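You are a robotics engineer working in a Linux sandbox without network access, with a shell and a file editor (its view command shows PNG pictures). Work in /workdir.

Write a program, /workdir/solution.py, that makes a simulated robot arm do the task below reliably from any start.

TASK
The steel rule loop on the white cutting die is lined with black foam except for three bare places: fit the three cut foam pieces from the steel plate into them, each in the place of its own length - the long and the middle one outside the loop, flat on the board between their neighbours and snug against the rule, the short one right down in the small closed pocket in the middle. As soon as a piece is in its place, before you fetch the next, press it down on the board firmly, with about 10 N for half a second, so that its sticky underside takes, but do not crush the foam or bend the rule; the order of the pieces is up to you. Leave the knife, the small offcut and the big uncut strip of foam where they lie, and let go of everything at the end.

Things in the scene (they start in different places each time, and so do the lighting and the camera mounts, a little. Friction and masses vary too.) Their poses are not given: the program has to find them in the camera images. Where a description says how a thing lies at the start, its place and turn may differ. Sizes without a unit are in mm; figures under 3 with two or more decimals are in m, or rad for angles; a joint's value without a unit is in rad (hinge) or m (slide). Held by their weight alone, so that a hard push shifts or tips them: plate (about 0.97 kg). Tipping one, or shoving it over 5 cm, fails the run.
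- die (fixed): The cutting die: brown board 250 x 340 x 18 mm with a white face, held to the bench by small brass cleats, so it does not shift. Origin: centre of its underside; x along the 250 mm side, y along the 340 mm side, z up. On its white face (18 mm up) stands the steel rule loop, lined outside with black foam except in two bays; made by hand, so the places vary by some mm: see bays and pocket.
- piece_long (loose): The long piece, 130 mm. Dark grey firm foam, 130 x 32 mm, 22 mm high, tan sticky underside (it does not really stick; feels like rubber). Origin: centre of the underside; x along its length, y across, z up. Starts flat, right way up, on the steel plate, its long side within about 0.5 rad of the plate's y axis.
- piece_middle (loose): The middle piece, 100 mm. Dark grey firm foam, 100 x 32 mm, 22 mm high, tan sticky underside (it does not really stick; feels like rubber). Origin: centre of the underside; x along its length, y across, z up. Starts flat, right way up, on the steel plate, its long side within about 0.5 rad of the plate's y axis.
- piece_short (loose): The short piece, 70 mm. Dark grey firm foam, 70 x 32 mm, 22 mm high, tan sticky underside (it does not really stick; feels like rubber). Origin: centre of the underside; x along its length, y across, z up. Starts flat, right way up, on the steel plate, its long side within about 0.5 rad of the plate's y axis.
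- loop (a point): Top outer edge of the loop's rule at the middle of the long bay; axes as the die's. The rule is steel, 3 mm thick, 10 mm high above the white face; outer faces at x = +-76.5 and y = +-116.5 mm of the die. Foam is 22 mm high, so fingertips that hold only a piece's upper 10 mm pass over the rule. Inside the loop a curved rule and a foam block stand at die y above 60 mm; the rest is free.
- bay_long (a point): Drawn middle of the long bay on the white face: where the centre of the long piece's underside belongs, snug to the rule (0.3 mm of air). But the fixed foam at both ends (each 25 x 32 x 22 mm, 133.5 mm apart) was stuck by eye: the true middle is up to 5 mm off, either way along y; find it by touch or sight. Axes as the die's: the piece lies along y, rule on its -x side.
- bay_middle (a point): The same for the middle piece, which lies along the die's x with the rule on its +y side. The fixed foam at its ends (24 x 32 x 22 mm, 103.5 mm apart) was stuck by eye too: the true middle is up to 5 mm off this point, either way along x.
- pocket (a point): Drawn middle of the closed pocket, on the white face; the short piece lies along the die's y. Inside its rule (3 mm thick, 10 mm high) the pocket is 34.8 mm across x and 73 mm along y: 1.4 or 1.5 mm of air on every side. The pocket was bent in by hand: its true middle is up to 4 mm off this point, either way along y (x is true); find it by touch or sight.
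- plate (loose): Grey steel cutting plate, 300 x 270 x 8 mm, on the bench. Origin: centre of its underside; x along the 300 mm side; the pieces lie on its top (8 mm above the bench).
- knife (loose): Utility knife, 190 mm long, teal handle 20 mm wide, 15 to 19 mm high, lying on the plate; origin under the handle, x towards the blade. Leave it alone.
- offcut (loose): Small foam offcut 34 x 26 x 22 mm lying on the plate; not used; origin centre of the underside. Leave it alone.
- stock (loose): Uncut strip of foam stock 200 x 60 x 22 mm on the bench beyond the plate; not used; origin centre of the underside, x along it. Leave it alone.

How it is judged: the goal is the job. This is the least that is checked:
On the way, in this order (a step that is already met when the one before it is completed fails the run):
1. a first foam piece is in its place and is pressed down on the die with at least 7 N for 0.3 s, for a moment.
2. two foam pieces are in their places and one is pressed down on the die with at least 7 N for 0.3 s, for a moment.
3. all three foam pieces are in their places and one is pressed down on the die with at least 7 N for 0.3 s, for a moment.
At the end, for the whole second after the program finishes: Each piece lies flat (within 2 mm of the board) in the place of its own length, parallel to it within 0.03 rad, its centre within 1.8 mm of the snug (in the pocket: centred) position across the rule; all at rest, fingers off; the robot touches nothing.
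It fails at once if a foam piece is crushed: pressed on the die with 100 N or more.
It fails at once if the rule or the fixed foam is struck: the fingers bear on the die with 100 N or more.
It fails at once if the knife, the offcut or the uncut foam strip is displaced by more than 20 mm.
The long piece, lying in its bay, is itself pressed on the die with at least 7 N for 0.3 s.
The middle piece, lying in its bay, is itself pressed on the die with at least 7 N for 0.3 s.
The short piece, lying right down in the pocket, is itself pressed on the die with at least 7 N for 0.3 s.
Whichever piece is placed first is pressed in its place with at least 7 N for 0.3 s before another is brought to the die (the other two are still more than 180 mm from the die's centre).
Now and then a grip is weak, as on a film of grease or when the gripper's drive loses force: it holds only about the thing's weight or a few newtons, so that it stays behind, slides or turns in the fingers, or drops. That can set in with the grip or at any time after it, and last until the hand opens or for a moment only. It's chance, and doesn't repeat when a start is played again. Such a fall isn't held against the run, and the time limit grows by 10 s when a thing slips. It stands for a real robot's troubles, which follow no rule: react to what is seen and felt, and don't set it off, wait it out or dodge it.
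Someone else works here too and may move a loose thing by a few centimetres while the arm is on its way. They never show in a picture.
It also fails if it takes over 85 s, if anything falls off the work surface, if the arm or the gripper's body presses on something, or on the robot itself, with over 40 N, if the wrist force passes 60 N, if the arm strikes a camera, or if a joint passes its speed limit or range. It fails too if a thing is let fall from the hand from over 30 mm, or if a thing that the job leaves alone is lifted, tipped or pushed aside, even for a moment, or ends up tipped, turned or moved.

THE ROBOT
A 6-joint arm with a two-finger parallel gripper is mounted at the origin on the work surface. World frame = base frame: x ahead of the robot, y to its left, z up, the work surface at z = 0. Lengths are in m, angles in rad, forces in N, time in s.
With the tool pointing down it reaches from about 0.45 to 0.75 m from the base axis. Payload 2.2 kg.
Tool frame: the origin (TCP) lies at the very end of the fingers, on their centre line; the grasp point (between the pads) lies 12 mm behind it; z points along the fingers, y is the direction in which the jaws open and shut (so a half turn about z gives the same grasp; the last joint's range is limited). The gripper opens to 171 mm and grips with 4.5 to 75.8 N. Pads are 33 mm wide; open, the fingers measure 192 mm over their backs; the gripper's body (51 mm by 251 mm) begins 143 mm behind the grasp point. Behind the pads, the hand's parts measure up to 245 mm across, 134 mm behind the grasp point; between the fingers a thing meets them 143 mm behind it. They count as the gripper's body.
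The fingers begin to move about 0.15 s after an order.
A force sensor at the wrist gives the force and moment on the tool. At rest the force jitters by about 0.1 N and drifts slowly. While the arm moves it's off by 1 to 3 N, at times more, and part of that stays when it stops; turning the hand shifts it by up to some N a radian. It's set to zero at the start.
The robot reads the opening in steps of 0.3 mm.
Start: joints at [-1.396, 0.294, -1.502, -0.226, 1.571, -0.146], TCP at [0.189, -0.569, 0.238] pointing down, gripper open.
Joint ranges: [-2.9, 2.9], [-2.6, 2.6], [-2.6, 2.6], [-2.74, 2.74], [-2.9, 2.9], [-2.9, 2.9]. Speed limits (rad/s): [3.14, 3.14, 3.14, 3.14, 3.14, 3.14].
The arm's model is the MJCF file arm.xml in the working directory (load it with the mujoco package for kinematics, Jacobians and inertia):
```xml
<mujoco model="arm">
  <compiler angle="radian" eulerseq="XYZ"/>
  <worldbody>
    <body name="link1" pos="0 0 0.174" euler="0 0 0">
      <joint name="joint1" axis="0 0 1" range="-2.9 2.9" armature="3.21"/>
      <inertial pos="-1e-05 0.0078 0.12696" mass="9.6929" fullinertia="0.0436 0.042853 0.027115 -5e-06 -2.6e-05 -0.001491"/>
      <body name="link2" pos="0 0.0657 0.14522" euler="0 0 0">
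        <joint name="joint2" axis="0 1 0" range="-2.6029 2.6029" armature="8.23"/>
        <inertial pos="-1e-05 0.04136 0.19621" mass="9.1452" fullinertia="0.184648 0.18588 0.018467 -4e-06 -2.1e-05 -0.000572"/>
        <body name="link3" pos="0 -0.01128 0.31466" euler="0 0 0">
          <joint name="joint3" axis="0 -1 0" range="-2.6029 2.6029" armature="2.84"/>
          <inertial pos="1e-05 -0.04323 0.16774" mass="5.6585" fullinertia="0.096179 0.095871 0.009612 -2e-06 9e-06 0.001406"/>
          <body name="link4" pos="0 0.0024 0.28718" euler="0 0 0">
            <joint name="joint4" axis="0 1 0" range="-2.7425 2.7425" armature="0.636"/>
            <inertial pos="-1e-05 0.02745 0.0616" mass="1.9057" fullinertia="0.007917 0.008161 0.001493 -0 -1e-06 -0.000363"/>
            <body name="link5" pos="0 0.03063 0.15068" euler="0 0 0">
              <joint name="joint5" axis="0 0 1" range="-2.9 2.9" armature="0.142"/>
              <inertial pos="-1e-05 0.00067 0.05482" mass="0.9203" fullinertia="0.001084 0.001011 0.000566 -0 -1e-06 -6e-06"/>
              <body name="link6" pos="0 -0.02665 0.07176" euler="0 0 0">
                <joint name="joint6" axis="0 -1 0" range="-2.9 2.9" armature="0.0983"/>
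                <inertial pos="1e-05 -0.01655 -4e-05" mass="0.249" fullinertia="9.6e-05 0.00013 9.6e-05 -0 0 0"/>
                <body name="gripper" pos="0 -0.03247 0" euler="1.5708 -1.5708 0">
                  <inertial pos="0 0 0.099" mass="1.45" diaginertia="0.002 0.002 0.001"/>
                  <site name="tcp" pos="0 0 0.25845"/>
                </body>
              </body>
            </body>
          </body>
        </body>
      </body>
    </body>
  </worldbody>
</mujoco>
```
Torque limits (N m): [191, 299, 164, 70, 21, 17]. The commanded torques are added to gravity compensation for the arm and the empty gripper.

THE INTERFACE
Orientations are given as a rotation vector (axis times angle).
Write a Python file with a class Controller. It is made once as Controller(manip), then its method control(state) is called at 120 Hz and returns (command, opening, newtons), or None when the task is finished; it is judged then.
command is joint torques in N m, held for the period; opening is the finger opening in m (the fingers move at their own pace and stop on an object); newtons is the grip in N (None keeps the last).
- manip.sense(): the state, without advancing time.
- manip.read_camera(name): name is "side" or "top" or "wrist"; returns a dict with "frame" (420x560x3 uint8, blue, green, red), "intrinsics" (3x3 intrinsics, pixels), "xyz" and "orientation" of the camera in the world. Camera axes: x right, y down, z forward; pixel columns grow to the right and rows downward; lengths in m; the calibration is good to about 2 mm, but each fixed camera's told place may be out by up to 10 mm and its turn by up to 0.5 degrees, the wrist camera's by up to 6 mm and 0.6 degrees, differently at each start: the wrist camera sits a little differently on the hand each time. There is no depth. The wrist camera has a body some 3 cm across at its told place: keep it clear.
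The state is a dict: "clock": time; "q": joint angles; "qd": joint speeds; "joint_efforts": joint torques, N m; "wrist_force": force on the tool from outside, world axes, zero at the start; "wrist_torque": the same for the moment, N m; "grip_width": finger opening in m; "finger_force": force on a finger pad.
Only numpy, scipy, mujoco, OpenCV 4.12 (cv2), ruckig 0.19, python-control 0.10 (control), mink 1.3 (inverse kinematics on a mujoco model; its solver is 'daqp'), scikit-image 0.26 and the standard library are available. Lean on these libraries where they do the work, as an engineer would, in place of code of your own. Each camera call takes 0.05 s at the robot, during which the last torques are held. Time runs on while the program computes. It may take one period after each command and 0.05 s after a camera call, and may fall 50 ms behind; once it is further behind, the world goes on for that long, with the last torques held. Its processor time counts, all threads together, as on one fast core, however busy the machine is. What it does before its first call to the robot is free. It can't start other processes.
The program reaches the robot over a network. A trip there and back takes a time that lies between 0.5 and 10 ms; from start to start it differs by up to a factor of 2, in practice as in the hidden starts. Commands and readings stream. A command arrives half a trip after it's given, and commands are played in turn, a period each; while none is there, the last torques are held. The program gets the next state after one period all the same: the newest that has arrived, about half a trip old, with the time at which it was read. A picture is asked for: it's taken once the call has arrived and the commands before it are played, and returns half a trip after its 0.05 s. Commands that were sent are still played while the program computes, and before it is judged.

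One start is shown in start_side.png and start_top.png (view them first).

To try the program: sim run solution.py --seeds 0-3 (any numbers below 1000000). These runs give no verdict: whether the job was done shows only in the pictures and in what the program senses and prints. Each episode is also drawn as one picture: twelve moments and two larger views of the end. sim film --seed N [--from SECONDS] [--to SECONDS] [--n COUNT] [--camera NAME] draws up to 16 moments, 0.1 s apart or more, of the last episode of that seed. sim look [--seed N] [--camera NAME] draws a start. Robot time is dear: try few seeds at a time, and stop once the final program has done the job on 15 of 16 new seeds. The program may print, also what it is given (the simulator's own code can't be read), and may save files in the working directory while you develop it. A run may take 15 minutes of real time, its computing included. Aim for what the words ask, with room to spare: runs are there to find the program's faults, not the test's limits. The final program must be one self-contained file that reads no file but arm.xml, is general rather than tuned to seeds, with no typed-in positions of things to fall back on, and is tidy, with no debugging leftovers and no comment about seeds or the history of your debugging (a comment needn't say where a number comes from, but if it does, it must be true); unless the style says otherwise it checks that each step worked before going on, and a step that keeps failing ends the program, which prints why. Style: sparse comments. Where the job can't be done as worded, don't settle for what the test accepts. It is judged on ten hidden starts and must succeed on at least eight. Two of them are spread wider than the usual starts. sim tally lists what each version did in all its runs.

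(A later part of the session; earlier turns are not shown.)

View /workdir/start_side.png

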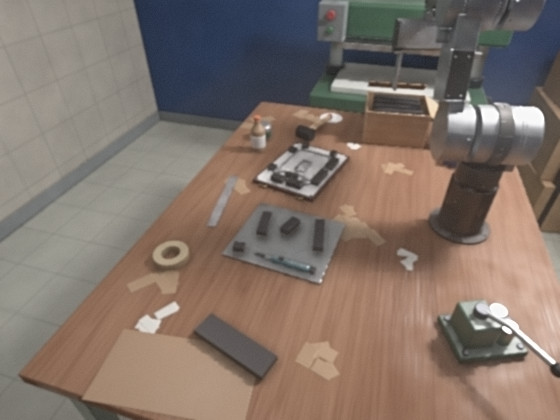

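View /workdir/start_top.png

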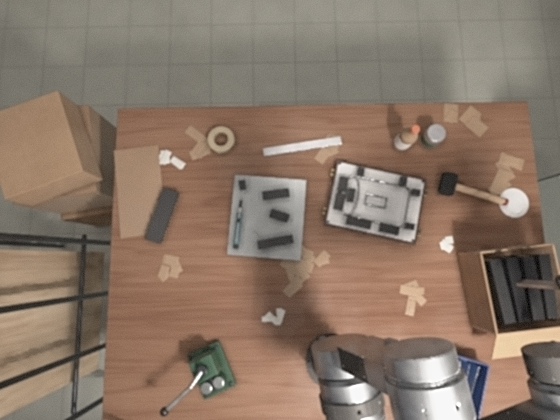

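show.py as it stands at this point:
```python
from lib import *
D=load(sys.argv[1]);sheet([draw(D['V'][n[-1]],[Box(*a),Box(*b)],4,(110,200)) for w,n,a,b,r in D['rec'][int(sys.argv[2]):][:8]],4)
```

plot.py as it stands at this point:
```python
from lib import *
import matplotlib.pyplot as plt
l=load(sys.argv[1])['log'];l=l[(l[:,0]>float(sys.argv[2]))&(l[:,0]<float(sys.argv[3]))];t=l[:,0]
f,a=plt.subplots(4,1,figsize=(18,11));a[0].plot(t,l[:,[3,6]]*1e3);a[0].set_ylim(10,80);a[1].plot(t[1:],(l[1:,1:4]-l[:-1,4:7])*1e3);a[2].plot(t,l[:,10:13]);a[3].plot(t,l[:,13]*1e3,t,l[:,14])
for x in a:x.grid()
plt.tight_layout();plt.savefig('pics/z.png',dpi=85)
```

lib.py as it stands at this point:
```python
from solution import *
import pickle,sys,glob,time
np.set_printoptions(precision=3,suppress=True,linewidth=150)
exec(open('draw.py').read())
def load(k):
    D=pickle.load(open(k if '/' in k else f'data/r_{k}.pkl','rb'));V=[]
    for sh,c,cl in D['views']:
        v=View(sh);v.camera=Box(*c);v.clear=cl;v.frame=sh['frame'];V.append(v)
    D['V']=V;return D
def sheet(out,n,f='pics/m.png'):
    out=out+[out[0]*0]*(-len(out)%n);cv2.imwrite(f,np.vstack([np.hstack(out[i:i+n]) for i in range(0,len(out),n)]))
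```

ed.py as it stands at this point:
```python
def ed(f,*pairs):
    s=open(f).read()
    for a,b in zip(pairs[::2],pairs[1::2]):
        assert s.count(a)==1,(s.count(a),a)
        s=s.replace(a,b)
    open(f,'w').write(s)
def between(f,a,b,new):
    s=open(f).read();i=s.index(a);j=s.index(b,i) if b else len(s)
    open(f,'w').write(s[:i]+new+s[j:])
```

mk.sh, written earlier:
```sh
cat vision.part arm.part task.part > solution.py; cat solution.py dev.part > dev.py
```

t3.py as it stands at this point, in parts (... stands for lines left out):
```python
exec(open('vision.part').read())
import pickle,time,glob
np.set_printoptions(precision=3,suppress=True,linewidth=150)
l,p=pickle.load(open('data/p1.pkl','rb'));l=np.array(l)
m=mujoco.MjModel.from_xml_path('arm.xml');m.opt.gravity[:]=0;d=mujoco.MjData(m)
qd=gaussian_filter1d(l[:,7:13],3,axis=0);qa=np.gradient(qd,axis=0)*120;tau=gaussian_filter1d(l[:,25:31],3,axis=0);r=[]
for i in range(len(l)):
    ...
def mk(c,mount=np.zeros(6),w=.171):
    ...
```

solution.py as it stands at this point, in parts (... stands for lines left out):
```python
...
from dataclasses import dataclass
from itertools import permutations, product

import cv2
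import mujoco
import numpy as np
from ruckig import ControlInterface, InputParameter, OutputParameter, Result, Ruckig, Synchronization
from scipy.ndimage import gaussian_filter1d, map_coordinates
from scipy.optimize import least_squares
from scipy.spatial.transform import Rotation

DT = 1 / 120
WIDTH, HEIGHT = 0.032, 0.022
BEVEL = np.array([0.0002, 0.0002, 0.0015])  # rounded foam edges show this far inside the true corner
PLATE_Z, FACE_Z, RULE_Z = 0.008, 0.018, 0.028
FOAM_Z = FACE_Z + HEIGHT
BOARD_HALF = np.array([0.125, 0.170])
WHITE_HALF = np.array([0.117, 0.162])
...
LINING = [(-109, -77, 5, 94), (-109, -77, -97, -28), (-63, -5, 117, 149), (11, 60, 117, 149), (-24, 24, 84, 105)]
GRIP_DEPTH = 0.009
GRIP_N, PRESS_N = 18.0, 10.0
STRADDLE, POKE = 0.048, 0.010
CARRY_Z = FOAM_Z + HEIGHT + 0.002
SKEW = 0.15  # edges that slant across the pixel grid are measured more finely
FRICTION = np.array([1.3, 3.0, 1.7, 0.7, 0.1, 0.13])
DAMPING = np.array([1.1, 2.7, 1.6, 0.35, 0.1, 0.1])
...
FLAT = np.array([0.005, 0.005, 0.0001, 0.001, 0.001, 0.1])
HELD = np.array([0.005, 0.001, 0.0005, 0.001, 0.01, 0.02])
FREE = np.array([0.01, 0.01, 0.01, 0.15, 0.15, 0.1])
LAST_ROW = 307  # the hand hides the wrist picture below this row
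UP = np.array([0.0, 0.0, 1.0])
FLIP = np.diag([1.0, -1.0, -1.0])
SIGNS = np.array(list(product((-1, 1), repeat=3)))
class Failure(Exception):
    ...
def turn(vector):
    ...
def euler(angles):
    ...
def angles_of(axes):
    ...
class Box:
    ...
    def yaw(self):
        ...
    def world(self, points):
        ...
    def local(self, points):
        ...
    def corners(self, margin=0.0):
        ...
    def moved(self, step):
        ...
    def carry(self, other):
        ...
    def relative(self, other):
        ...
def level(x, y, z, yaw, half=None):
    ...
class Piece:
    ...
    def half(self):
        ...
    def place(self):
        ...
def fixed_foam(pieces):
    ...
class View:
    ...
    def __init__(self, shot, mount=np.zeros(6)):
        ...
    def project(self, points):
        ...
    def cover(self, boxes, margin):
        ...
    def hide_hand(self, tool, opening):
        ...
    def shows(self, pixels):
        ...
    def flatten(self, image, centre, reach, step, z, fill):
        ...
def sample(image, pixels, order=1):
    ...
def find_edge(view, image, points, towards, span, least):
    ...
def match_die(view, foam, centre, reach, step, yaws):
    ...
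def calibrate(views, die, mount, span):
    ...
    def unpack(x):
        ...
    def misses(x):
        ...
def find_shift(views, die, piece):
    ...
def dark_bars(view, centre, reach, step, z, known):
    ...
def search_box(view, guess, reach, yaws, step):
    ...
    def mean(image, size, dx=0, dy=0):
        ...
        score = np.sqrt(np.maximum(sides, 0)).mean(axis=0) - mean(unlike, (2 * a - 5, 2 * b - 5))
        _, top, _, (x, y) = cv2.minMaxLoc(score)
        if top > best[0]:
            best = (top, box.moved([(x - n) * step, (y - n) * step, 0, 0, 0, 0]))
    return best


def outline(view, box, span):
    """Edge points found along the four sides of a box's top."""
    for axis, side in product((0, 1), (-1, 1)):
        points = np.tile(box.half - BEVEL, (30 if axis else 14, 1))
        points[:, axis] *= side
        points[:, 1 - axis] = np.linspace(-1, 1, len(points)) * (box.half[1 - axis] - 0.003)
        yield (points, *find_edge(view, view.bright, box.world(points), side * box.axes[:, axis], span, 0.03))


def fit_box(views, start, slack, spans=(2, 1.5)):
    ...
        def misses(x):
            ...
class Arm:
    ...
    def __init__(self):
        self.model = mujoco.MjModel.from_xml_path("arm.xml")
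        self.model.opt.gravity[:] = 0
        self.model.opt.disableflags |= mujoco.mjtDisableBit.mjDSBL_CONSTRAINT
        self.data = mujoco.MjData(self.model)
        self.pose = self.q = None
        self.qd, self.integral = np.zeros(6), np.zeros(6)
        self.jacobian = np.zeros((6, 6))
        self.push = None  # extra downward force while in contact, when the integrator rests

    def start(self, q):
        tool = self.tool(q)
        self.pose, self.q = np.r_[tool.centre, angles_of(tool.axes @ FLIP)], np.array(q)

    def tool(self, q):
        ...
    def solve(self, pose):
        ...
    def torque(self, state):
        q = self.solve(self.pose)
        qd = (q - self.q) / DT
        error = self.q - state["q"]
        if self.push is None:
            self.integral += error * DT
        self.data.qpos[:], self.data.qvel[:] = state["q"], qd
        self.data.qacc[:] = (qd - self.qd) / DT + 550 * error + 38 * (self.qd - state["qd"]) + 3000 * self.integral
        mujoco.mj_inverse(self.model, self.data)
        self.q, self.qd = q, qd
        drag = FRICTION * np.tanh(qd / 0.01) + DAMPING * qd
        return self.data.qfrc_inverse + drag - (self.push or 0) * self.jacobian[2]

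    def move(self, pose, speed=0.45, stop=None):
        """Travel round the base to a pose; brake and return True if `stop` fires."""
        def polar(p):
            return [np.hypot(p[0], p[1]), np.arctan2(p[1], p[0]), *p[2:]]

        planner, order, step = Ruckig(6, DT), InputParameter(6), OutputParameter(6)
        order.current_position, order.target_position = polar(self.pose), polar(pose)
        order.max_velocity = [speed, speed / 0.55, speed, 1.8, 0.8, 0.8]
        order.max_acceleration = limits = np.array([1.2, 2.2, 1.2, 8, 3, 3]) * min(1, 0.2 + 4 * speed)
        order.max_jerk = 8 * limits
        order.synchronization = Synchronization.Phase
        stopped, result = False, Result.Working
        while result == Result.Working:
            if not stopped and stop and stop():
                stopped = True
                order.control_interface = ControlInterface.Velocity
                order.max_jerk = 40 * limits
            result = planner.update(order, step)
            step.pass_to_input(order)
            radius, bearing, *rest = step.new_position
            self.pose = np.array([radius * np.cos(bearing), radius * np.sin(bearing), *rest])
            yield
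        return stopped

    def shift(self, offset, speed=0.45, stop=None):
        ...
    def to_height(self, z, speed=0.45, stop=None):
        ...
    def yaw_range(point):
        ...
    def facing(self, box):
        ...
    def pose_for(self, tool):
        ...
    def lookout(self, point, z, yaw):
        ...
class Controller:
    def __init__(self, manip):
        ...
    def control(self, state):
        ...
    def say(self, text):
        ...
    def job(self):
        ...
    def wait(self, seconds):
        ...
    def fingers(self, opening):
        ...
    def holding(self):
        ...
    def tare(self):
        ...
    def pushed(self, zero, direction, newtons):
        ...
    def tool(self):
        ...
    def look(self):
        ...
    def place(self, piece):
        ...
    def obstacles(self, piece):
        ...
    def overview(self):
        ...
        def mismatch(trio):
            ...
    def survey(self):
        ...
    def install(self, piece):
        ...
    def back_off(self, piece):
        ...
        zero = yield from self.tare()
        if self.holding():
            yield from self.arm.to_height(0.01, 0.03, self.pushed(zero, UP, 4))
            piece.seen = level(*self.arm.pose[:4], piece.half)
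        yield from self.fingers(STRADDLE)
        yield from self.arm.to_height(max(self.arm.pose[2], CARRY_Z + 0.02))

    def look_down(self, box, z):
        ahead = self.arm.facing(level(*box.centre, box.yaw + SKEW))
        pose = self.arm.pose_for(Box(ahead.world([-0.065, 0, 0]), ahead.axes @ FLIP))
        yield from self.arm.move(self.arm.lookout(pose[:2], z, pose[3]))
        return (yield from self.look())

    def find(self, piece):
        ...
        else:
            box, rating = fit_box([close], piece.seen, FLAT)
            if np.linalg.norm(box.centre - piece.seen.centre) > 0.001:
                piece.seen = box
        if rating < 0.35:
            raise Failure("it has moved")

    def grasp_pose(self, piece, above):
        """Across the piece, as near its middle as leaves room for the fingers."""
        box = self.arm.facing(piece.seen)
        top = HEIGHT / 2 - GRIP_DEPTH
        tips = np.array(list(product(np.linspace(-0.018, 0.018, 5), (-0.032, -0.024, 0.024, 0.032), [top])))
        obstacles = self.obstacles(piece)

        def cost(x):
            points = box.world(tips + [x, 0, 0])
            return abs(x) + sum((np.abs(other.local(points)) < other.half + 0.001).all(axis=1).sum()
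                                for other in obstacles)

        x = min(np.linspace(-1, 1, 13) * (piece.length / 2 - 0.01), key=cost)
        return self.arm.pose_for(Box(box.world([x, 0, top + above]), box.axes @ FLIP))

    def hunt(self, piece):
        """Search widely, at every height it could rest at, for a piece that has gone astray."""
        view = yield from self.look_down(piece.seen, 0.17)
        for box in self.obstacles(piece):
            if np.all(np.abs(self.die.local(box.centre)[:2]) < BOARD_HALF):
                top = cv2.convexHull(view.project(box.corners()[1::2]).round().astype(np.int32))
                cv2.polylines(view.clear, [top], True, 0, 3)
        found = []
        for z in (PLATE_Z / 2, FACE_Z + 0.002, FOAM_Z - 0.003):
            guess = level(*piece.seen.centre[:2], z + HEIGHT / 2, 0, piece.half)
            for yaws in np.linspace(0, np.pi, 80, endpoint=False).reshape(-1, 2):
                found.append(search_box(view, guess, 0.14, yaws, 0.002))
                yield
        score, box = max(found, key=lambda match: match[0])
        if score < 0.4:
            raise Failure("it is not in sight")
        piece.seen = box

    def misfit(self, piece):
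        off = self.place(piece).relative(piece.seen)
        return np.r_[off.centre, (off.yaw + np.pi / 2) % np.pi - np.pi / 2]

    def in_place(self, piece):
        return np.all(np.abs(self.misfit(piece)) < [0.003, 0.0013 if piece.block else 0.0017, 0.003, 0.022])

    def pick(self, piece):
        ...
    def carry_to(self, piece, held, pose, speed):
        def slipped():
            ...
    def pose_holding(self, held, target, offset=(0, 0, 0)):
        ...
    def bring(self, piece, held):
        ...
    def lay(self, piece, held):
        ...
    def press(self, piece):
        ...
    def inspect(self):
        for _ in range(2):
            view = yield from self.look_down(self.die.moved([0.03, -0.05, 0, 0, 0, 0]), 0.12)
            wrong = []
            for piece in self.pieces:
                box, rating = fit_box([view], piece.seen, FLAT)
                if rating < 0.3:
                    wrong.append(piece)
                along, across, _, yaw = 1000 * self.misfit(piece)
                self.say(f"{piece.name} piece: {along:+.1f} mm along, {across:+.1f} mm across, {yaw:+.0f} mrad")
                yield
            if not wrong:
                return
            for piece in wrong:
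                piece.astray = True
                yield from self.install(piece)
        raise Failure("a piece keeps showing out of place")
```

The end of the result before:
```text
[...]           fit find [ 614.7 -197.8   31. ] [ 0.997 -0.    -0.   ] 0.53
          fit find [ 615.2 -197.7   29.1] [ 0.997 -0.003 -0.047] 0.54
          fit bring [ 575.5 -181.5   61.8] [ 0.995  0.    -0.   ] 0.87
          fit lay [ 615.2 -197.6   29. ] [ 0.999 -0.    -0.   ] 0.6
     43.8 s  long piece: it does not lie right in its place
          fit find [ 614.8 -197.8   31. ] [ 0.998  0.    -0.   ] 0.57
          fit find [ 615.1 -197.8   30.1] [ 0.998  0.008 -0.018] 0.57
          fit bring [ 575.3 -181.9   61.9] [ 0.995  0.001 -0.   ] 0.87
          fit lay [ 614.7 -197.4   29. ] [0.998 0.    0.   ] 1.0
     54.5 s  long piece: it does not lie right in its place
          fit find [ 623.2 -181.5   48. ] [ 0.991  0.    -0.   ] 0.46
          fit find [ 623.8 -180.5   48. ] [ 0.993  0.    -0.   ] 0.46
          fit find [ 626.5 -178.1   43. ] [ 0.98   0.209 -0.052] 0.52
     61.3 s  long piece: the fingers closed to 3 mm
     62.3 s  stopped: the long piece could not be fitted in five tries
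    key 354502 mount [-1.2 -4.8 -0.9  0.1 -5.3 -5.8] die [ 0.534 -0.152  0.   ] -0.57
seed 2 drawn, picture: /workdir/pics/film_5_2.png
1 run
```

```bash
cd /workdir; python show.py 354502 3; python plot.py 354502 18 27; cat > t5.py <<'E'
from lib import *
D=load(sys.argv[1]);l=D['log'];die=Box(*D['die'])
for w,n,a,b,r in D['rec']:
    if w=='lay':print(die.local(b[0])*1e3)
m=mujoco.MjModel.from_xml_path('arm.xml');d=mujoco.MjData(m);G=[]
for q in l[:,15:21]:
    d.qpos[:]=q;mujoco.mj_forward(m,d);G.append(d.qfrc_bias[1])
t=l[:,0];e=l[:,40]-G;tau=l[:,34]
for u in range(0,int(t[-1])-3,3):
    k=(t>u)&(t<u+3);print(u,np.array(min((np.std(np.interp(t[k]-g,t,tau)-e[k]),g) for g in np.arange(0,.08,.001))),end=';')
print(np.unique(np.diff(t).round(3),return_counts=True))
E
python t5.py 354502
```

View /workdir/pics/m.png

View /workdir/pics/z.png

```text
[ 0.715 -2.306 29.006]
[92.859  5.259 28.999]
[93.144  5.502 28.999]
[92.618  5.394 28.999]
0 [0.096 0.009];3 [0.308 0.009];6 [0.954 0.008];9 [0.768 0.008];12 [0.447 0.009];15 [0.486 0.009];18 [0.812 0.008];21 [0.545 0.008];24 [0.424 0.009];27 [0.655 0.008];30 [0.247 0.008];33 [0.673 0.009];36 [0.569 0.008];39 [0.765 0.008];42 [0.669 0.009];45 [0.549 0.008];48 [0.705 0.009];51 [0.525 0.008];54 [0.637 0.008];57 [0.489 0.008];(array([0.008, 0.058, 0.067]), array([7272,   23,    6]))
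```

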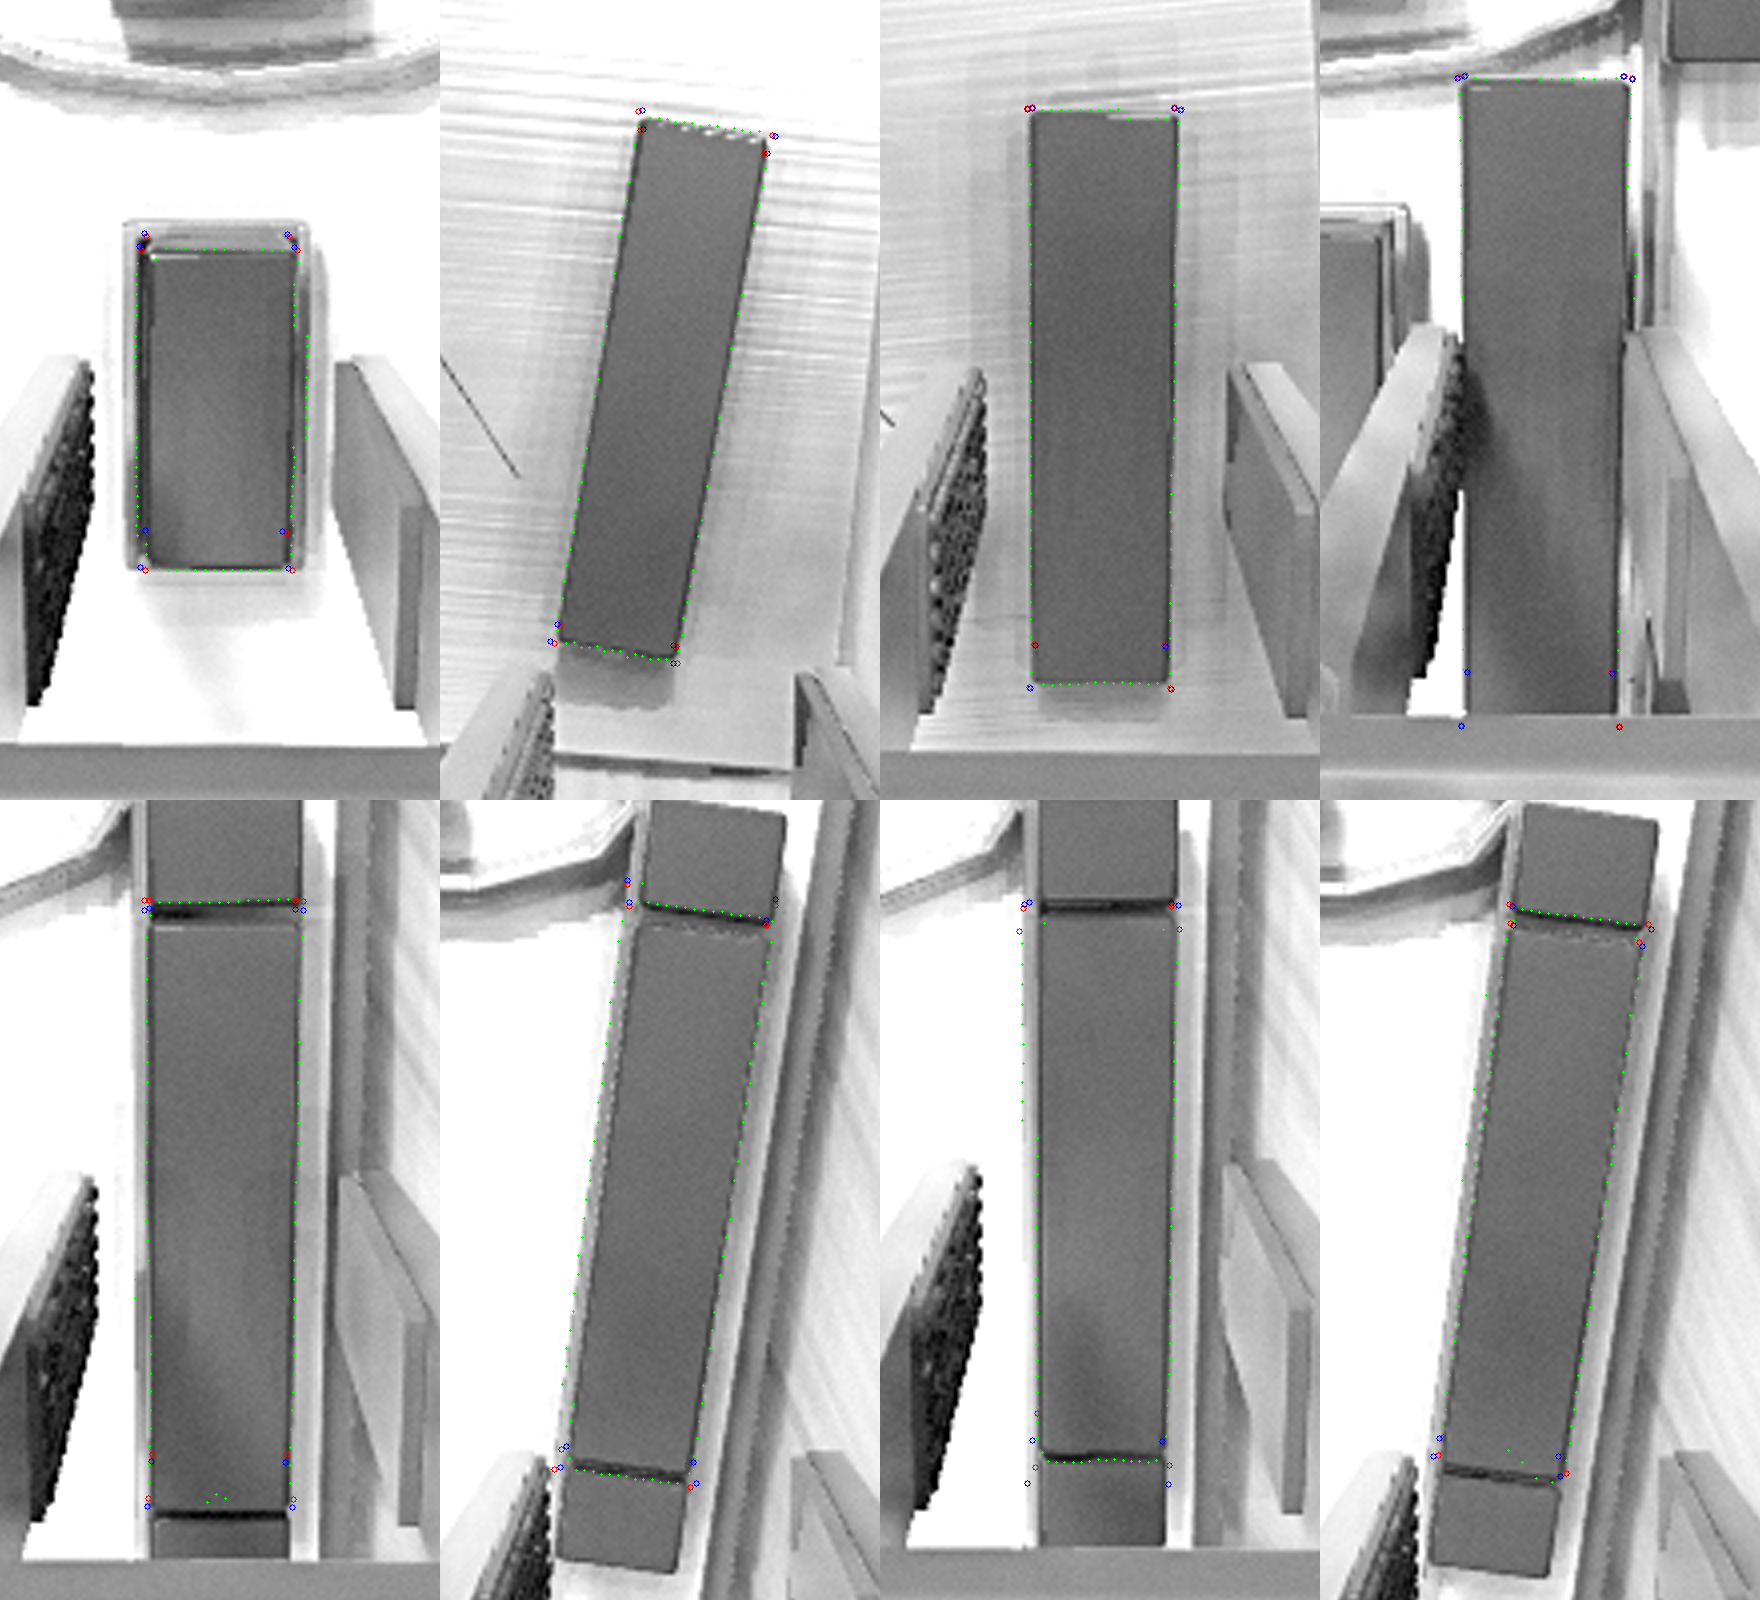

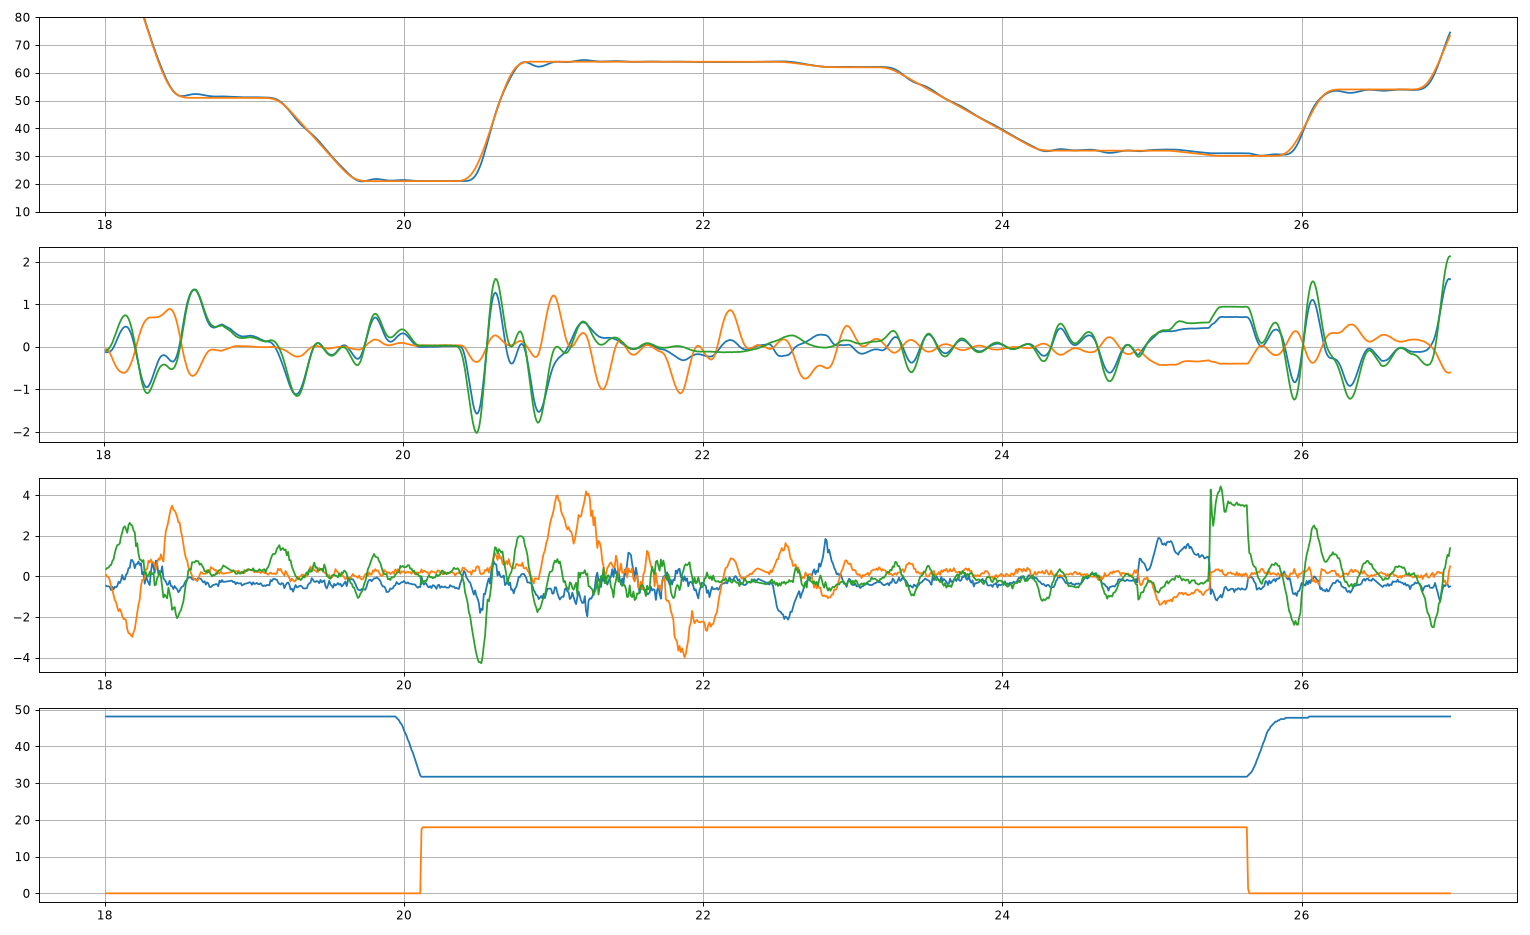

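```bash
cd /workdir; cat > t6.py <<'E'
from lib import *
import matplotlib.pyplot as plt
l=load(sys.argv[1])['log'];A=Arm();m,d=A.model,A.data
f,a=plt.subplots(4,4,figsize=(20,13))
for o,(u,v) in zip((0,2),[(20.3,21.1),(23.1,24.0)]):
  L=l[(l[:,0]>u)&(l[:,0]<v)];t=L[:,0];q,qd,qr,tau,eff=[L[:,15+6*i:21+6*i] for i in range(5)]
  qa=np.gradient(np.gradient(q,axis=0),axis=0)/DT**2;r=[]
  for i in range(len(t)):
    d.qpos[:]=q[i];d.qvel[:]=qd[i];d.qacc[:]=qa[i];mujoco.mj_inverse(m,d);r.append(d.qfrc_inverse.copy())
  r=np.array(r)
  for j in (1,2,3):
    a[o,j].plot(t,tau[:,j],t[2:-2],r[2:-2,j],t,eff[:,j]-eff[0,j]+tau[0,j]);a[o+1,j].plot(t,np.gradient(qr[:,j])/DT,t,qd[:,j],t,np.gradient(q[:,j])/DT)
  a[o,0].plot(t[1:],(q[1:]-qr[:-1])*1e3)
plt.tight_layout();plt.savefig('pics/z.png',dpi=85)
E
python t6.py 354502
```

View /workdir/pics/z.png

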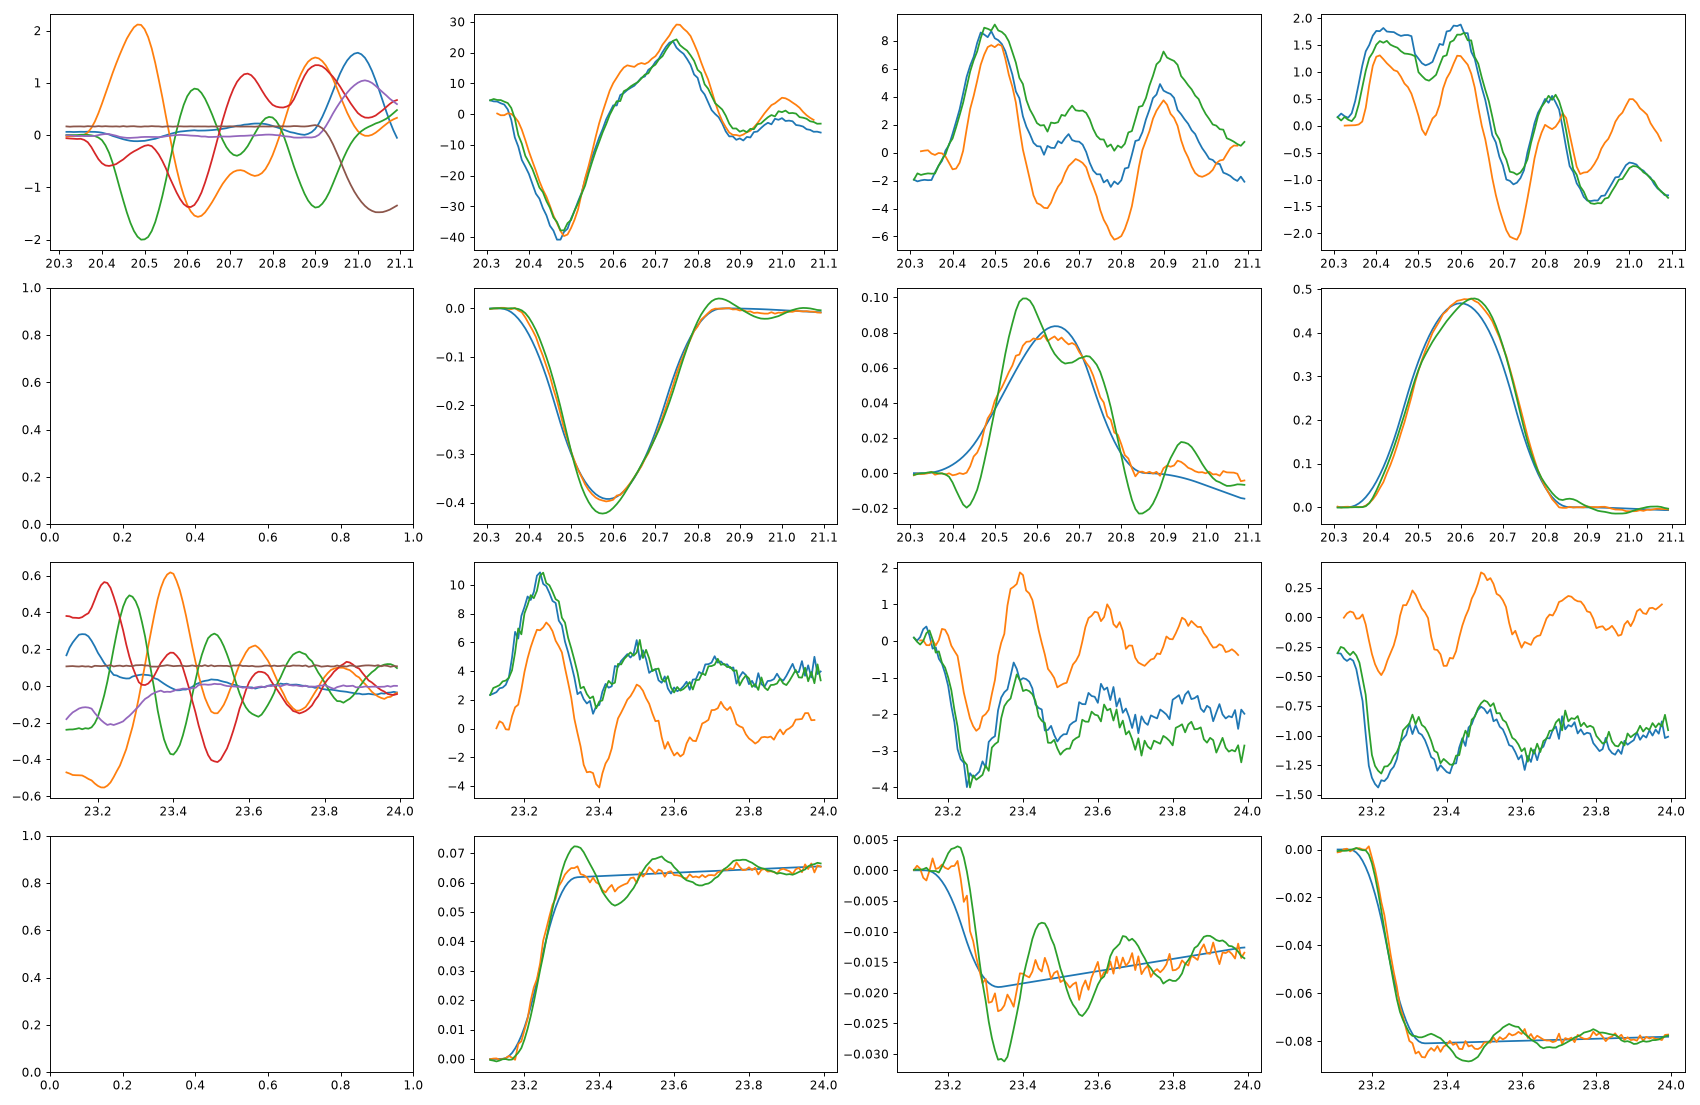

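```bash
cd /workdir; cat > t7.py <<'E'
from lib import *
from scipy.linalg import expm
l=load('354502')['log'];A=Arm();m,d=A.model,A.data;B=m.dof_armature.copy()
t=np.arange(0.1,l[-1,0],DT);I=lambda a:gaussian_filter1d(np.array([np.interp(t,l[:,0],x) for x in a.T]).T,2.5,axis=0)
l[:,0]=(l[:,0]/DT).round()*DT
q,qd=I(l[:,15:21]),I(l[:,21:27]);G=lambda a:np.gradient(a,axis=0)/DT
def MM(q):
    d.qpos[:]=q;mujoco.mj_forward(m,d);M=np.zeros((6,6))
    for i in range(6):mujoco.mj_mulM(m,d,M[i],np.eye(6)[i])
    return M
T=np.array([(MM(a)-np.diag(B))@b for a,b in zip(q,G(G(q)))]);dv=qd-G(q);K=[];Dm=[]
for j in range(6):
    x=np.linalg.lstsq(np.c_[G(T)[:,j],G(G(T))[:,j]],dv[:,j])[0];print(j,1/x[0],-x[1]/x[0],np.corrcoef(G(T)[:,j],dv[:,j])[0,1]);K.append(abs(1/x[0]))
K=np.diag(K)[:4,:4];B4=np.diag(B[:4]);Z=np.zeros((4,4));E=np.eye(4)
def damp(q,kp,kd,ki,mix,delay):
    M=MM(q)[:4,:4];L=np.linalg.inv(M-B4);Bi=np.linalg.inv(B4);D=K*.002
    a=np.block([[Z,Z,E,Z,Z],[Z,Z,Z,E,Z],[-L@K,L@K,-L@D,L@D,Z],[Bi@K,-Bi@K,Bi@D,-Bi@D,Bi],[Z]*5]);P=expm(a*DT)[:16]
    n=24+4*delay;F=np.zeros((n,n));F[:16,:16]=P[:,:16];F[16:20,:4]=E;F[20:24,20:24]=E;F[20:24,:4]=E*DT
    U=np.zeros((4,n));U[:,:4]=-M*(kp+mix/DT);U[:,16:20]=M*mix/DT;U[:,12:16]=-M*kd;U[:,20:24]=-M*ki
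    if delay==0:F[:16]+=P[:,16:]@U
    else:
        F[24:28]=U;F[:16,-4:]=P[:,16:]
        for k in range(1,delay):F[24+4*k:28+4*k,20+4*k:24+4*k]=E
    e=np.linalg.eigvals(F);s=np.log(e[abs(e)>.3].astype(complex))/DT;z=-s.real/abs(s);return z[abs(s)<50].min(),z[abs(s)>=50].min()
for g in [(550,38,3000,0),(550,30,3000,10),(550,25,3000,18),(550,20,3000,20),(450,22,2500,14),(400,20,2000,14),(550,28,3000,22),(700,25,4000,25)]:
    print(g,np.array([np.min([damp(q[i],*g,dl) for i in (900,1500,2400,2900)],0) for dl in (0,1,2)]).ravel())
E
python t7.py
```

```text
0 3669.352540339394 0.007855088523189974 0.9777474790366402
1 5760.403738220084 0.009851085382548839 0.9489234039257568
2 3120.3973967668303 0.008294273313678073 0.9436477418544407
3 1209.5725960681336 0.004709954781557234 0.9257024792170179
4 430.4109414855924 0.004865987698016673 0.960531997012303
5 15.182350212898468 0.00025918858133474037 0.3009981640257122
(550, 38, 3000, 0) [ 0.034  0.126 -0.003  0.156 -0.057 -0.031]
(550, 30, 3000, 10) [-0.     0.035 -0.02   0.105 -0.069  0.08 ]
(550, 25, 3000, 18) [-0.057 -0.046 -0.077 -0.063 -0.12  -0.008]
(550, 20, 3000, 20) [-0.094 -0.079 -0.12  -0.1   -0.164 -0.001]
(450, 22, 2500, 14) [-0.016 -0.009 -0.02   0.06  -0.055  0.146]
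(400, 20, 2000, 14) [-0.012 -0.011 -0.01   0.002 -0.034  0.165]
(550, 28, 3000, 22) [-0.064 -0.063 -0.088 -0.093 -0.142 -0.085]
(700, 25, 4000, 25) [-0.121 -0.109 -0.157 -0.151 -0.211 -0.132]
```

```bash
cd /workdir; python - <<'E'
from ed import *
ed('t7.py','mix,delay)','mix,wc,delay)','K*.002','K*.005','n=24+4*delay;','n=28+4*delay;',
'U[:,:4]=-M*(kp+mix/DT);','H=np.zeros((4,n));H[:,24:28]=E*(1-wc*DT);H[:,12:16]=E*DT*(1-wc*DT);H[:,:4]=E*wc*DT;F[24:28]=H;U[:,:4]=-M*(mix/DT);','=-M*ki\n','=-M*ki;U-=kp*M@H\n',
'F[24:28]=U','F[28:32]=U','F[24+4*k:28+4*k,20+4*k:24+4*k]','F[28+4*k:32+4*k,24+4*k:28+4*k]')
between('t7.py','for g in [',':\n    print(g','for g in [(550,38,3000,0,120),(550,38,3000,0,20),(550,38,3000,0,8),(550,30,3000,0,8),(550,25,3000,0,8),(550,25,2500,0,4),(450,22,2000,0,6),(550,32,2500,-8,8),(550,22,2500,6,6),(800,30,4000,0,5),(400,26,1600,0,6)]')
E
python t7.py | tail -11
```

```text
(550, 38, 3000, 0, 120) [ 0.078  0.265  0.031  0.239 -0.03  -0.005]
(550, 38, 3000, 0, 20) [ 0.188  0.278  0.115  0.174  0.049 -0.074]
(550, 38, 3000, 0, 8) [ 0.352  0.269  0.236  0.174  0.149 -0.079]
(550, 30, 3000, 0, 8) [ 0.24   0.258  0.15   0.234  0.071 -0.026]
(550, 25, 3000, 0, 8) [0.151 0.251 0.076 0.231 0.006 0.007]
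(550, 25, 2500, 0, 4) [0.23  0.248 0.148 0.229 0.071 0.006]
(450, 22, 2000, 0, 6) [0.227 0.243 0.149 0.227 0.072 0.043]
(550, 32, 2500, -8, 8) [ 0.091  0.32   0.028  0.203 -0.03  -0.049]
(550, 22, 2500, 6, 6) [0.334 0.199 0.24  0.214 0.144 0.035]
(800, 30, 4000, 0, 5) [ 0.13   0.261  0.063  0.209  0.001 -0.062]
(400, 26, 1600, 0, 6) [0.417 0.248 0.306 0.239 0.2   0.025]
```

```bash
cd /workdir; python - <<'E'
from ed import *
ed('arm.part','self.pose = self.q = None','self.pose = self.q = self.motor = None',
'''np.array(q)
''','''np.array(q)
        self.motor = np.array(q)
''',
'''        error = self.q - state["q"]
        if self.push is None:
            self.integral += error * DT
''','''        # The joints are springy, so the stiff loop acts on the integrated motor speed, not on the link's angle.
        self.motor += DT * (state["qd"] / 2 + 7 * (state["q"] - self.motor - DT * state["qd"] / 2))
        error = self.q - self.motor
        self.motor += DT * state["qd"] / 2
        if self.push is None:
            self.integral += (self.q - state["q"]) * DT
''','550 * error + 38 * (self.qd - state["qd"]) + 3000','450 * error + 30 * (self.qd - state["qd"]) + 1800','8 * limits','6 * limits')
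between('vision.part','FREE =','LAST_ROW','')
ed('vision.part','def outline(','''def settle_box(views, guess):
    """Pose of a box that may lie tilted or on top of something, by its top's edges in several views."""
    half = guess.half - BEVEL
    run = np.linspace(-0.85, 0.85, 10)
    rim = np.array([[[[s * (half[0] + out), t * half[1], 0] if axis == 0 else [t * half[0], s * (half[1] + out), 0]
                      for t in run] for axis, s in product((0, 1), (-1, 1))] for out in (-0.001, 0.001)])
    images = [np.log(view.bright + 20) for view in views]

    def cost(x):
        points = x[:3].T[:, None] + rim.reshape(-1, 3) @ euler(x[3:].T).transpose(0, 2, 1)
        score = 0
        for view, image in zip(views, images):
            pixels = view.project(points).reshape(x.shape[1], 2, -1, 2)
            rise = np.tanh(np.diff(sample(image, pixels), axis=1)[:, 0] / 0.15)
            score += np.where(view.shows(pixels[:, 1]), np.maximum(rise, -0.6 * rise), 0.4).mean(axis=1)
        return -score / len(views)

    def search(height, pitch, roll):
        x, y, _ = guess.world(half * UP)
        bounds = [(x - 0.007, x + 0.007), (y - 0.007, y + 0.007), height, (guess.yaw - 0.1, guess.yaw + 0.1),
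                  (-pitch, pitch), (-roll, roll)]
        return differential_evolution(cost, bounds, "randtobest1bin", popsize=25, maxiter=60, recombination=0.9,
                                      tol=0.002, polish=False, updating="deferred", vectorized=True, rng=0)

    flat = search((0.019, 0.063), 0, 0)
    tilted = search((0.022, 0.063), 0.4, 0.8)
    x = tilted.x if tilted.fun < flat.fun - 0.03 else flat.x
    return Box(x[:3], euler(x[3:]), guess.half).moved([0, 0, -half[2], 0, 0, 0]), -min(flat.fun, tilted.fun)


def outline(''','import least_squares','import differential_evolution, least_squares')
between('task.part','    def look_down','    def grasp_pose','''    def look_down(self, box, z, ahead=0.065, aside=0.0):
        frame = self.arm.facing(level(*box.centre, box.yaw + SKEW))
        pose = self.arm.pose_for(Box(frame.world([-ahead, aside, 0]), frame.axes @ FLIP))
        yield from self.arm.move(self.arm.lookout(pose[:2], z, pose[3]))
        return (yield from self.look())

    def find(self, piece):
        """Locate a piece, ending with the open fingers just above it."""
        if piece.astray or not (yield from self.find_on_plate(piece)):
            yield from self.hunt(piece)
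        yield from self.arm.move(self.grasp_pose(piece, 0.03))
        box, rating = fit_box([(yield from self.look())], piece.seen, FLAT)
        if rating < 0.3:
            raise Failure("it has moved")
        if np.linalg.norm(box.centre - piece.seen.centre) > 0.001:
            piece.seen = box

    def find_on_plate(self, piece):
        guess = level(*piece.seen.centre[:2], PLATE_Z + HEIGHT / 2, piece.seen.yaw, piece.half)
        for _ in range(3):
            view = yield from self.look_down(guess, 0.1)
            _, box = search_box(view, guess, 0.07, np.arange(-0.6, 0.61, 0.03), 0.001)
            yield from self.wait(0.03)
            box, rating = fit_box([view], box, FLAT)
            if np.linalg.norm(box.centre - guess.centre) < 0.025 or rating > 0.9:
                break
            guess = box
        if rating > 0.58:
            piece.seen = box
        return rating > 0.58

''')
ed('task.part','''            raise Failure("it is not in sight")
        piece.seen = box
''','''            raise Failure("it is not in sight")
        views = []
        for spot in ((0.1, 0.11, 0.09), (0.1, 0.065, 0), (0.08, 0.005, 0)):
            views.append((yield from self.look_down(box, *spot)))
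        _, box = search_box(views[1], box, 0.012, np.arange(-0.09, 0.1, 0.03), 0.0015)
        piece.seen, score = settle_box(views, box)
        if score < 0.45:
            raise Failure("how it lies can't be made out")
''','[0.003, 0.0013 if','[0.006, 0.0013 if',
'along, across, _, yaw = 1000','_, across, _, yaw = 1000','{along:+.1f} mm along, ','')
ed('dev.part','class Controller','''_settle=settle_box
def settle_box(views,g):
    r=_settle(views,g);_REC.append(('settle',[v.n for v in views],_b(g),_b(r[0]),r[1])); print('      settle',(r[0].centre*1e3).round(1),angles_of(r[0].axes).round(3),round(r[1],2)); return r
class Controller''')
E
sh mk.sh; python - <<'E'
from lib import *
D=load('354502');w,n,a,b,r=D['rec'][9];t=time.process_time();b,s=settle_box([D['V'][i] for i in n],Box(*a));print(b.centre,angles_of(b.axes),s,time.process_time()-t)
E
sim run dev.py --seeds 3-5
```

```text
seed 3: ran (51.08 s, 0.31 s of it while the program computed)
  peaks (forces smoothed over 0.04 s; joint_speed as a share of its limit): {'wrist_N': 13.87, 'joint_speed': 0.61}
  printed:
      5.0 s  die fitted to 0.12 mm; places off their drawing by -0.3, -1.2, -3.0 mm
          fit find_on_plate [527.  203.7  19. ] [ 0.915 -0.     0.   ] 0.82
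          fit find [527.2 204.2  19. ] [0.919 0.    0.   ] 0.96
          fit bring [ 435.7 -226.4   61.8] [ 1.684 -0.003  0.   ] 1.0
          fit lay [ 436.4 -227.5   29. ] [ 1.695 -0.    -0.   ] 0.73
     19.0 s  short piece pressed with 9.1 N, top +0.0 mm
          fit find_on_plate [439.  237.3  19. ] [0.992 0.    0.   ] 0.87
          fit find [439.1 237.6  19. ] [ 0.993 -0.     0.   ] 0.86
          fit bring [ 486.4 -222.3   62.1] [ 1.682e+00  1.000e-03 -0.000e+00] 0.76
          fit lay [ 528.1 -219.6   29. ] [ 1.686 -0.     0.   ] 0.68
     34.2 s  long piece pressed with 9.2 N, top +0.1 mm
          fit find_on_plate [610.1 183.8  19. ] [ 1.525  0.    -0.   ] 0.91
          fit find [610.2 183.9  19. ] [ 1.526 -0.     0.   ] 0.95
          fit bring [ 443.2 -317.3   61.7] [ 0.113 -0.003  0.   ] 1.0
          fit lay [ 448.4 -359.2   29. ] [ 0.115 -0.     0.   ] 0.54
     48.8 s  middle piece pressed with 9.1 N, top +0.1 mm
          fit inspect [ 436.6 -227.5   29. ] [ 1.687 -0.    -0.   ] 0.85
     49.8 s  short piece: -0.7 mm across, +10 mrad
          fit inspect [ 527.6 -217.7   29. ] [ 1.684 -0.     0.   ] 0.49
     49.8 s  long piece: +0.1 mm across, +1 mrad
          fit inspect [ 448.  -358.8   29. ] [ 0.115 -0.     0.   ] 0.92
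     49.8 s  middle piece: -0.0 mm across, +1 mrad
     49.8 s  done: all three pieces are in place and pressed
    key 382942 mount [-1.6 -0.5  3.5  3.8  2.9  1.5] die [ 0.436 -0.227  0.   ] 0.11
seed 4: ran (26.15 s)
  peaks (forces smoothed over 0.04 s; joint_speed as a share of its limit): {'wrist_N': 11.2, 'joint_speed': 0.6}
  printed:
      5.2 s  die fitted to 0.12 mm; places off their drawing by 6.9, -1.5, -2.8 mm
          fit find_on_plate [597.6 238.8  19. ] [ 1.392  0.    -0.   ] 0.98
          fit find [597.5 238.9  19. ] [ 1.4  0.  -0. ] 0.81
          fit bring [ 565.3 -174.1   61.8] [ 0.984 -0.004  0.   ] 1.0
     12.7 s  short piece: caught on the edge of its place
     14.0 s  short piece: caught on the edge of its place
     15.4 s  short piece: caught on the edge of its place
     16.8 s  short piece: caught on the edge of its place
     18.2 s  short piece: caught on the edge of its place
     18.5 s  short piece: it does not go into its place
    Traceback (most recent call last):
    TypeError: settle_box.<locals>.cost() takes 1 positional argument but 15 were given
    
    The above exception was the direct cause of the following exception:
    
    Traceback (most recent call last):
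    TypeError: The map-like callable must be of the form f(func, iterable)
    
    The above exception was the direct cause of the following exception:
    
    Traceback (most recent call last):
      File "/workdir/dev.py", line 833, in control
        try: r=super().control(st)
               ~~~~~~~~~~~~~~~^^^^
      File "/workdir/dev.py", line 492, in control
        next(self.script)
        ~~~~^^^^^^^^^^^^^
      File "/workdir/dev.py", line 508, in job
        yield from self.install(piece)
      File "/workdir/dev.py", line 596, in install
        yield from self.find(piece)
      File "/workdir/dev.py", line 626, in find
        yield from self.hunt(piece)
      File "/workdir/dev.py", line 683, in hunt
        piece.seen, score = settle_box(views, box)
                            ~~~~~~~~~~^^^^^^^^^^^^
      File "/workdir/dev.py", line 829, in settle_box
        r=_settle(views,g);_REC.append(('settle',[v.n for v in views],_b(g),_b(r[0]),r[1])); print('      settle',(r[0].centre*1e3).round(1),angles_of(r[0].axes).round(3),round(r[1],2)); return r
      File "/workdir/dev.py", line 336, in settle_box
        flat = search((0.019, 0.063), 0, 0)
      File "/workdir/dev.py", line 333, in search
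        return differential_evolution(cost, bounds, "randtobest1bin", popsize=25, maxiter=60, recombination=0.9,
    RuntimeError: The map-like callable must be of the form f(func, iterable), returning a sequence of numbers the same length as 'iterable'
    
    key 370687 mount [-1.5  1.9 -3.2  2.7  0.7  5.8] die [ 0.561 -0.18   0.   ] -0.59
seed 5: ran (21.07 s, 0.06 s of it while the program computed)
  peaks (forces smoothed over 0.04 s; joint_speed as a share of its limit): {'wrist_N': 3.6, 'joint_speed': 0.59}
  printed:
      5.4 s  die fitted to 0.10 mm; places off their drawing by -2.7, -2.7, -3.9 mm
          fit find_on_plate [633.8 213.4  19. ] [1.822 0.    0.   ] 0.88
          fit find [634.4 213.6  19. ] [ 1.822  0.    -0.   ] 0.93
          fit bring [ 590.4 -120.3   61.9] [1.281 0.    0.   ] 1.0
          fit lay [ 590.9 -120.9   29. ] [ 1.301  0.    -0.   ] 0.68
     14.2 s  short piece: it does not lie right in its place
    Traceback (most recent call last):
    TypeError: settle_box.<locals>.cost() takes 1 positional argument but 15 were given
    
    The above exception was the direct cause of the following exception:
    
    Traceback (most recent call last):
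    TypeError: The map-like callable must be of the form f(func, iterable)
    
    The above exception was the direct cause of the following exception:
    
    Traceback (most recent call last):
      File "/workdir/dev.py", line 833, in control
        try: r=super().control(st)
               ~~~~~~~~~~~~~~~^^^^
      File "/workdir/dev.py", line 492, in control
        next(self.script)
        ~~~~^^^^^^^^^^^^^
      File "/workdir/dev.py", line 508, in job
        yield from self.install(piece)
      File "/workdir/dev.py", line 596, in install
        yield from self.find(piece)
      File "/workdir/dev.py", line 626, in find
        yield from self.hunt(piece)
      File "/workdir/dev.py", line 683, in hunt
        piece.seen, score = settle_box(views, box)
                            ~~~~~~~~~~^^^^^^^^^^^^
      File "/workdir/dev.py", line 829, in settle_box
        r=_settle(views,g);_REC.append(('settle',[v.n for v in views],_b(g),_b(r[0]),r[1])); print('      settle',(r[0].centre*1e3).round(1),angles_of(r[0].axes).round(3),round(r[1],2)); return r
      File "/workdir/dev.py", line 336, in settle_box
        flat = search((0.019, 0.063), 0, 0)
      File "/workdir/dev.py", line 333, in search
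        return differential_evolution(cost, bounds, "randtobest1bin", popsize=25, maxiter=60, recombination=0.9,
    RuntimeError: The map-like callable must be of the form f(func, iterable), returning a sequence of numbers the same length as 'iterable'
    
    key 359093 mount [ -2.5   4.1  -0.2  -0.3  -0.6 -13.2] die [ 0.591 -0.118  0.   ] -0.29
seed 3 drawn, picture: /workdir/pics/film_8_3.png
seed 4 drawn, picture: /workdir/pics/film_8_4.png
seed 5 drawn, picture: /workdir/pics/film_8_5.png
3 run
Traceback (most recent call last):
TypeError: settle_box.<locals>.cost() takes 1 positional argument but 15 were given

The above exception was the direct cause of the following exception:

Traceback (most recent call last):
TypeError: The map-like callable must be of the form f(func, iterable)

The above exception was the direct cause of the following exception:

Traceback (most recent call last):
  File "<stdin>", line 2, in <module>
  File "/workdir/solution.py", line 336, in settle_box
    flat = search((0.019, 0.063), 0, 0)
  File "/workdir/solution.py", line 333, in search
    return differential_evolution(cost, bounds, "randtobest1bin", popsize=25, maxiter=60, recombination=0.9,
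RuntimeError: The map-like callable must be of the form f(func, iterable), returning a sequence of numbers the same length as 'iterable'
```

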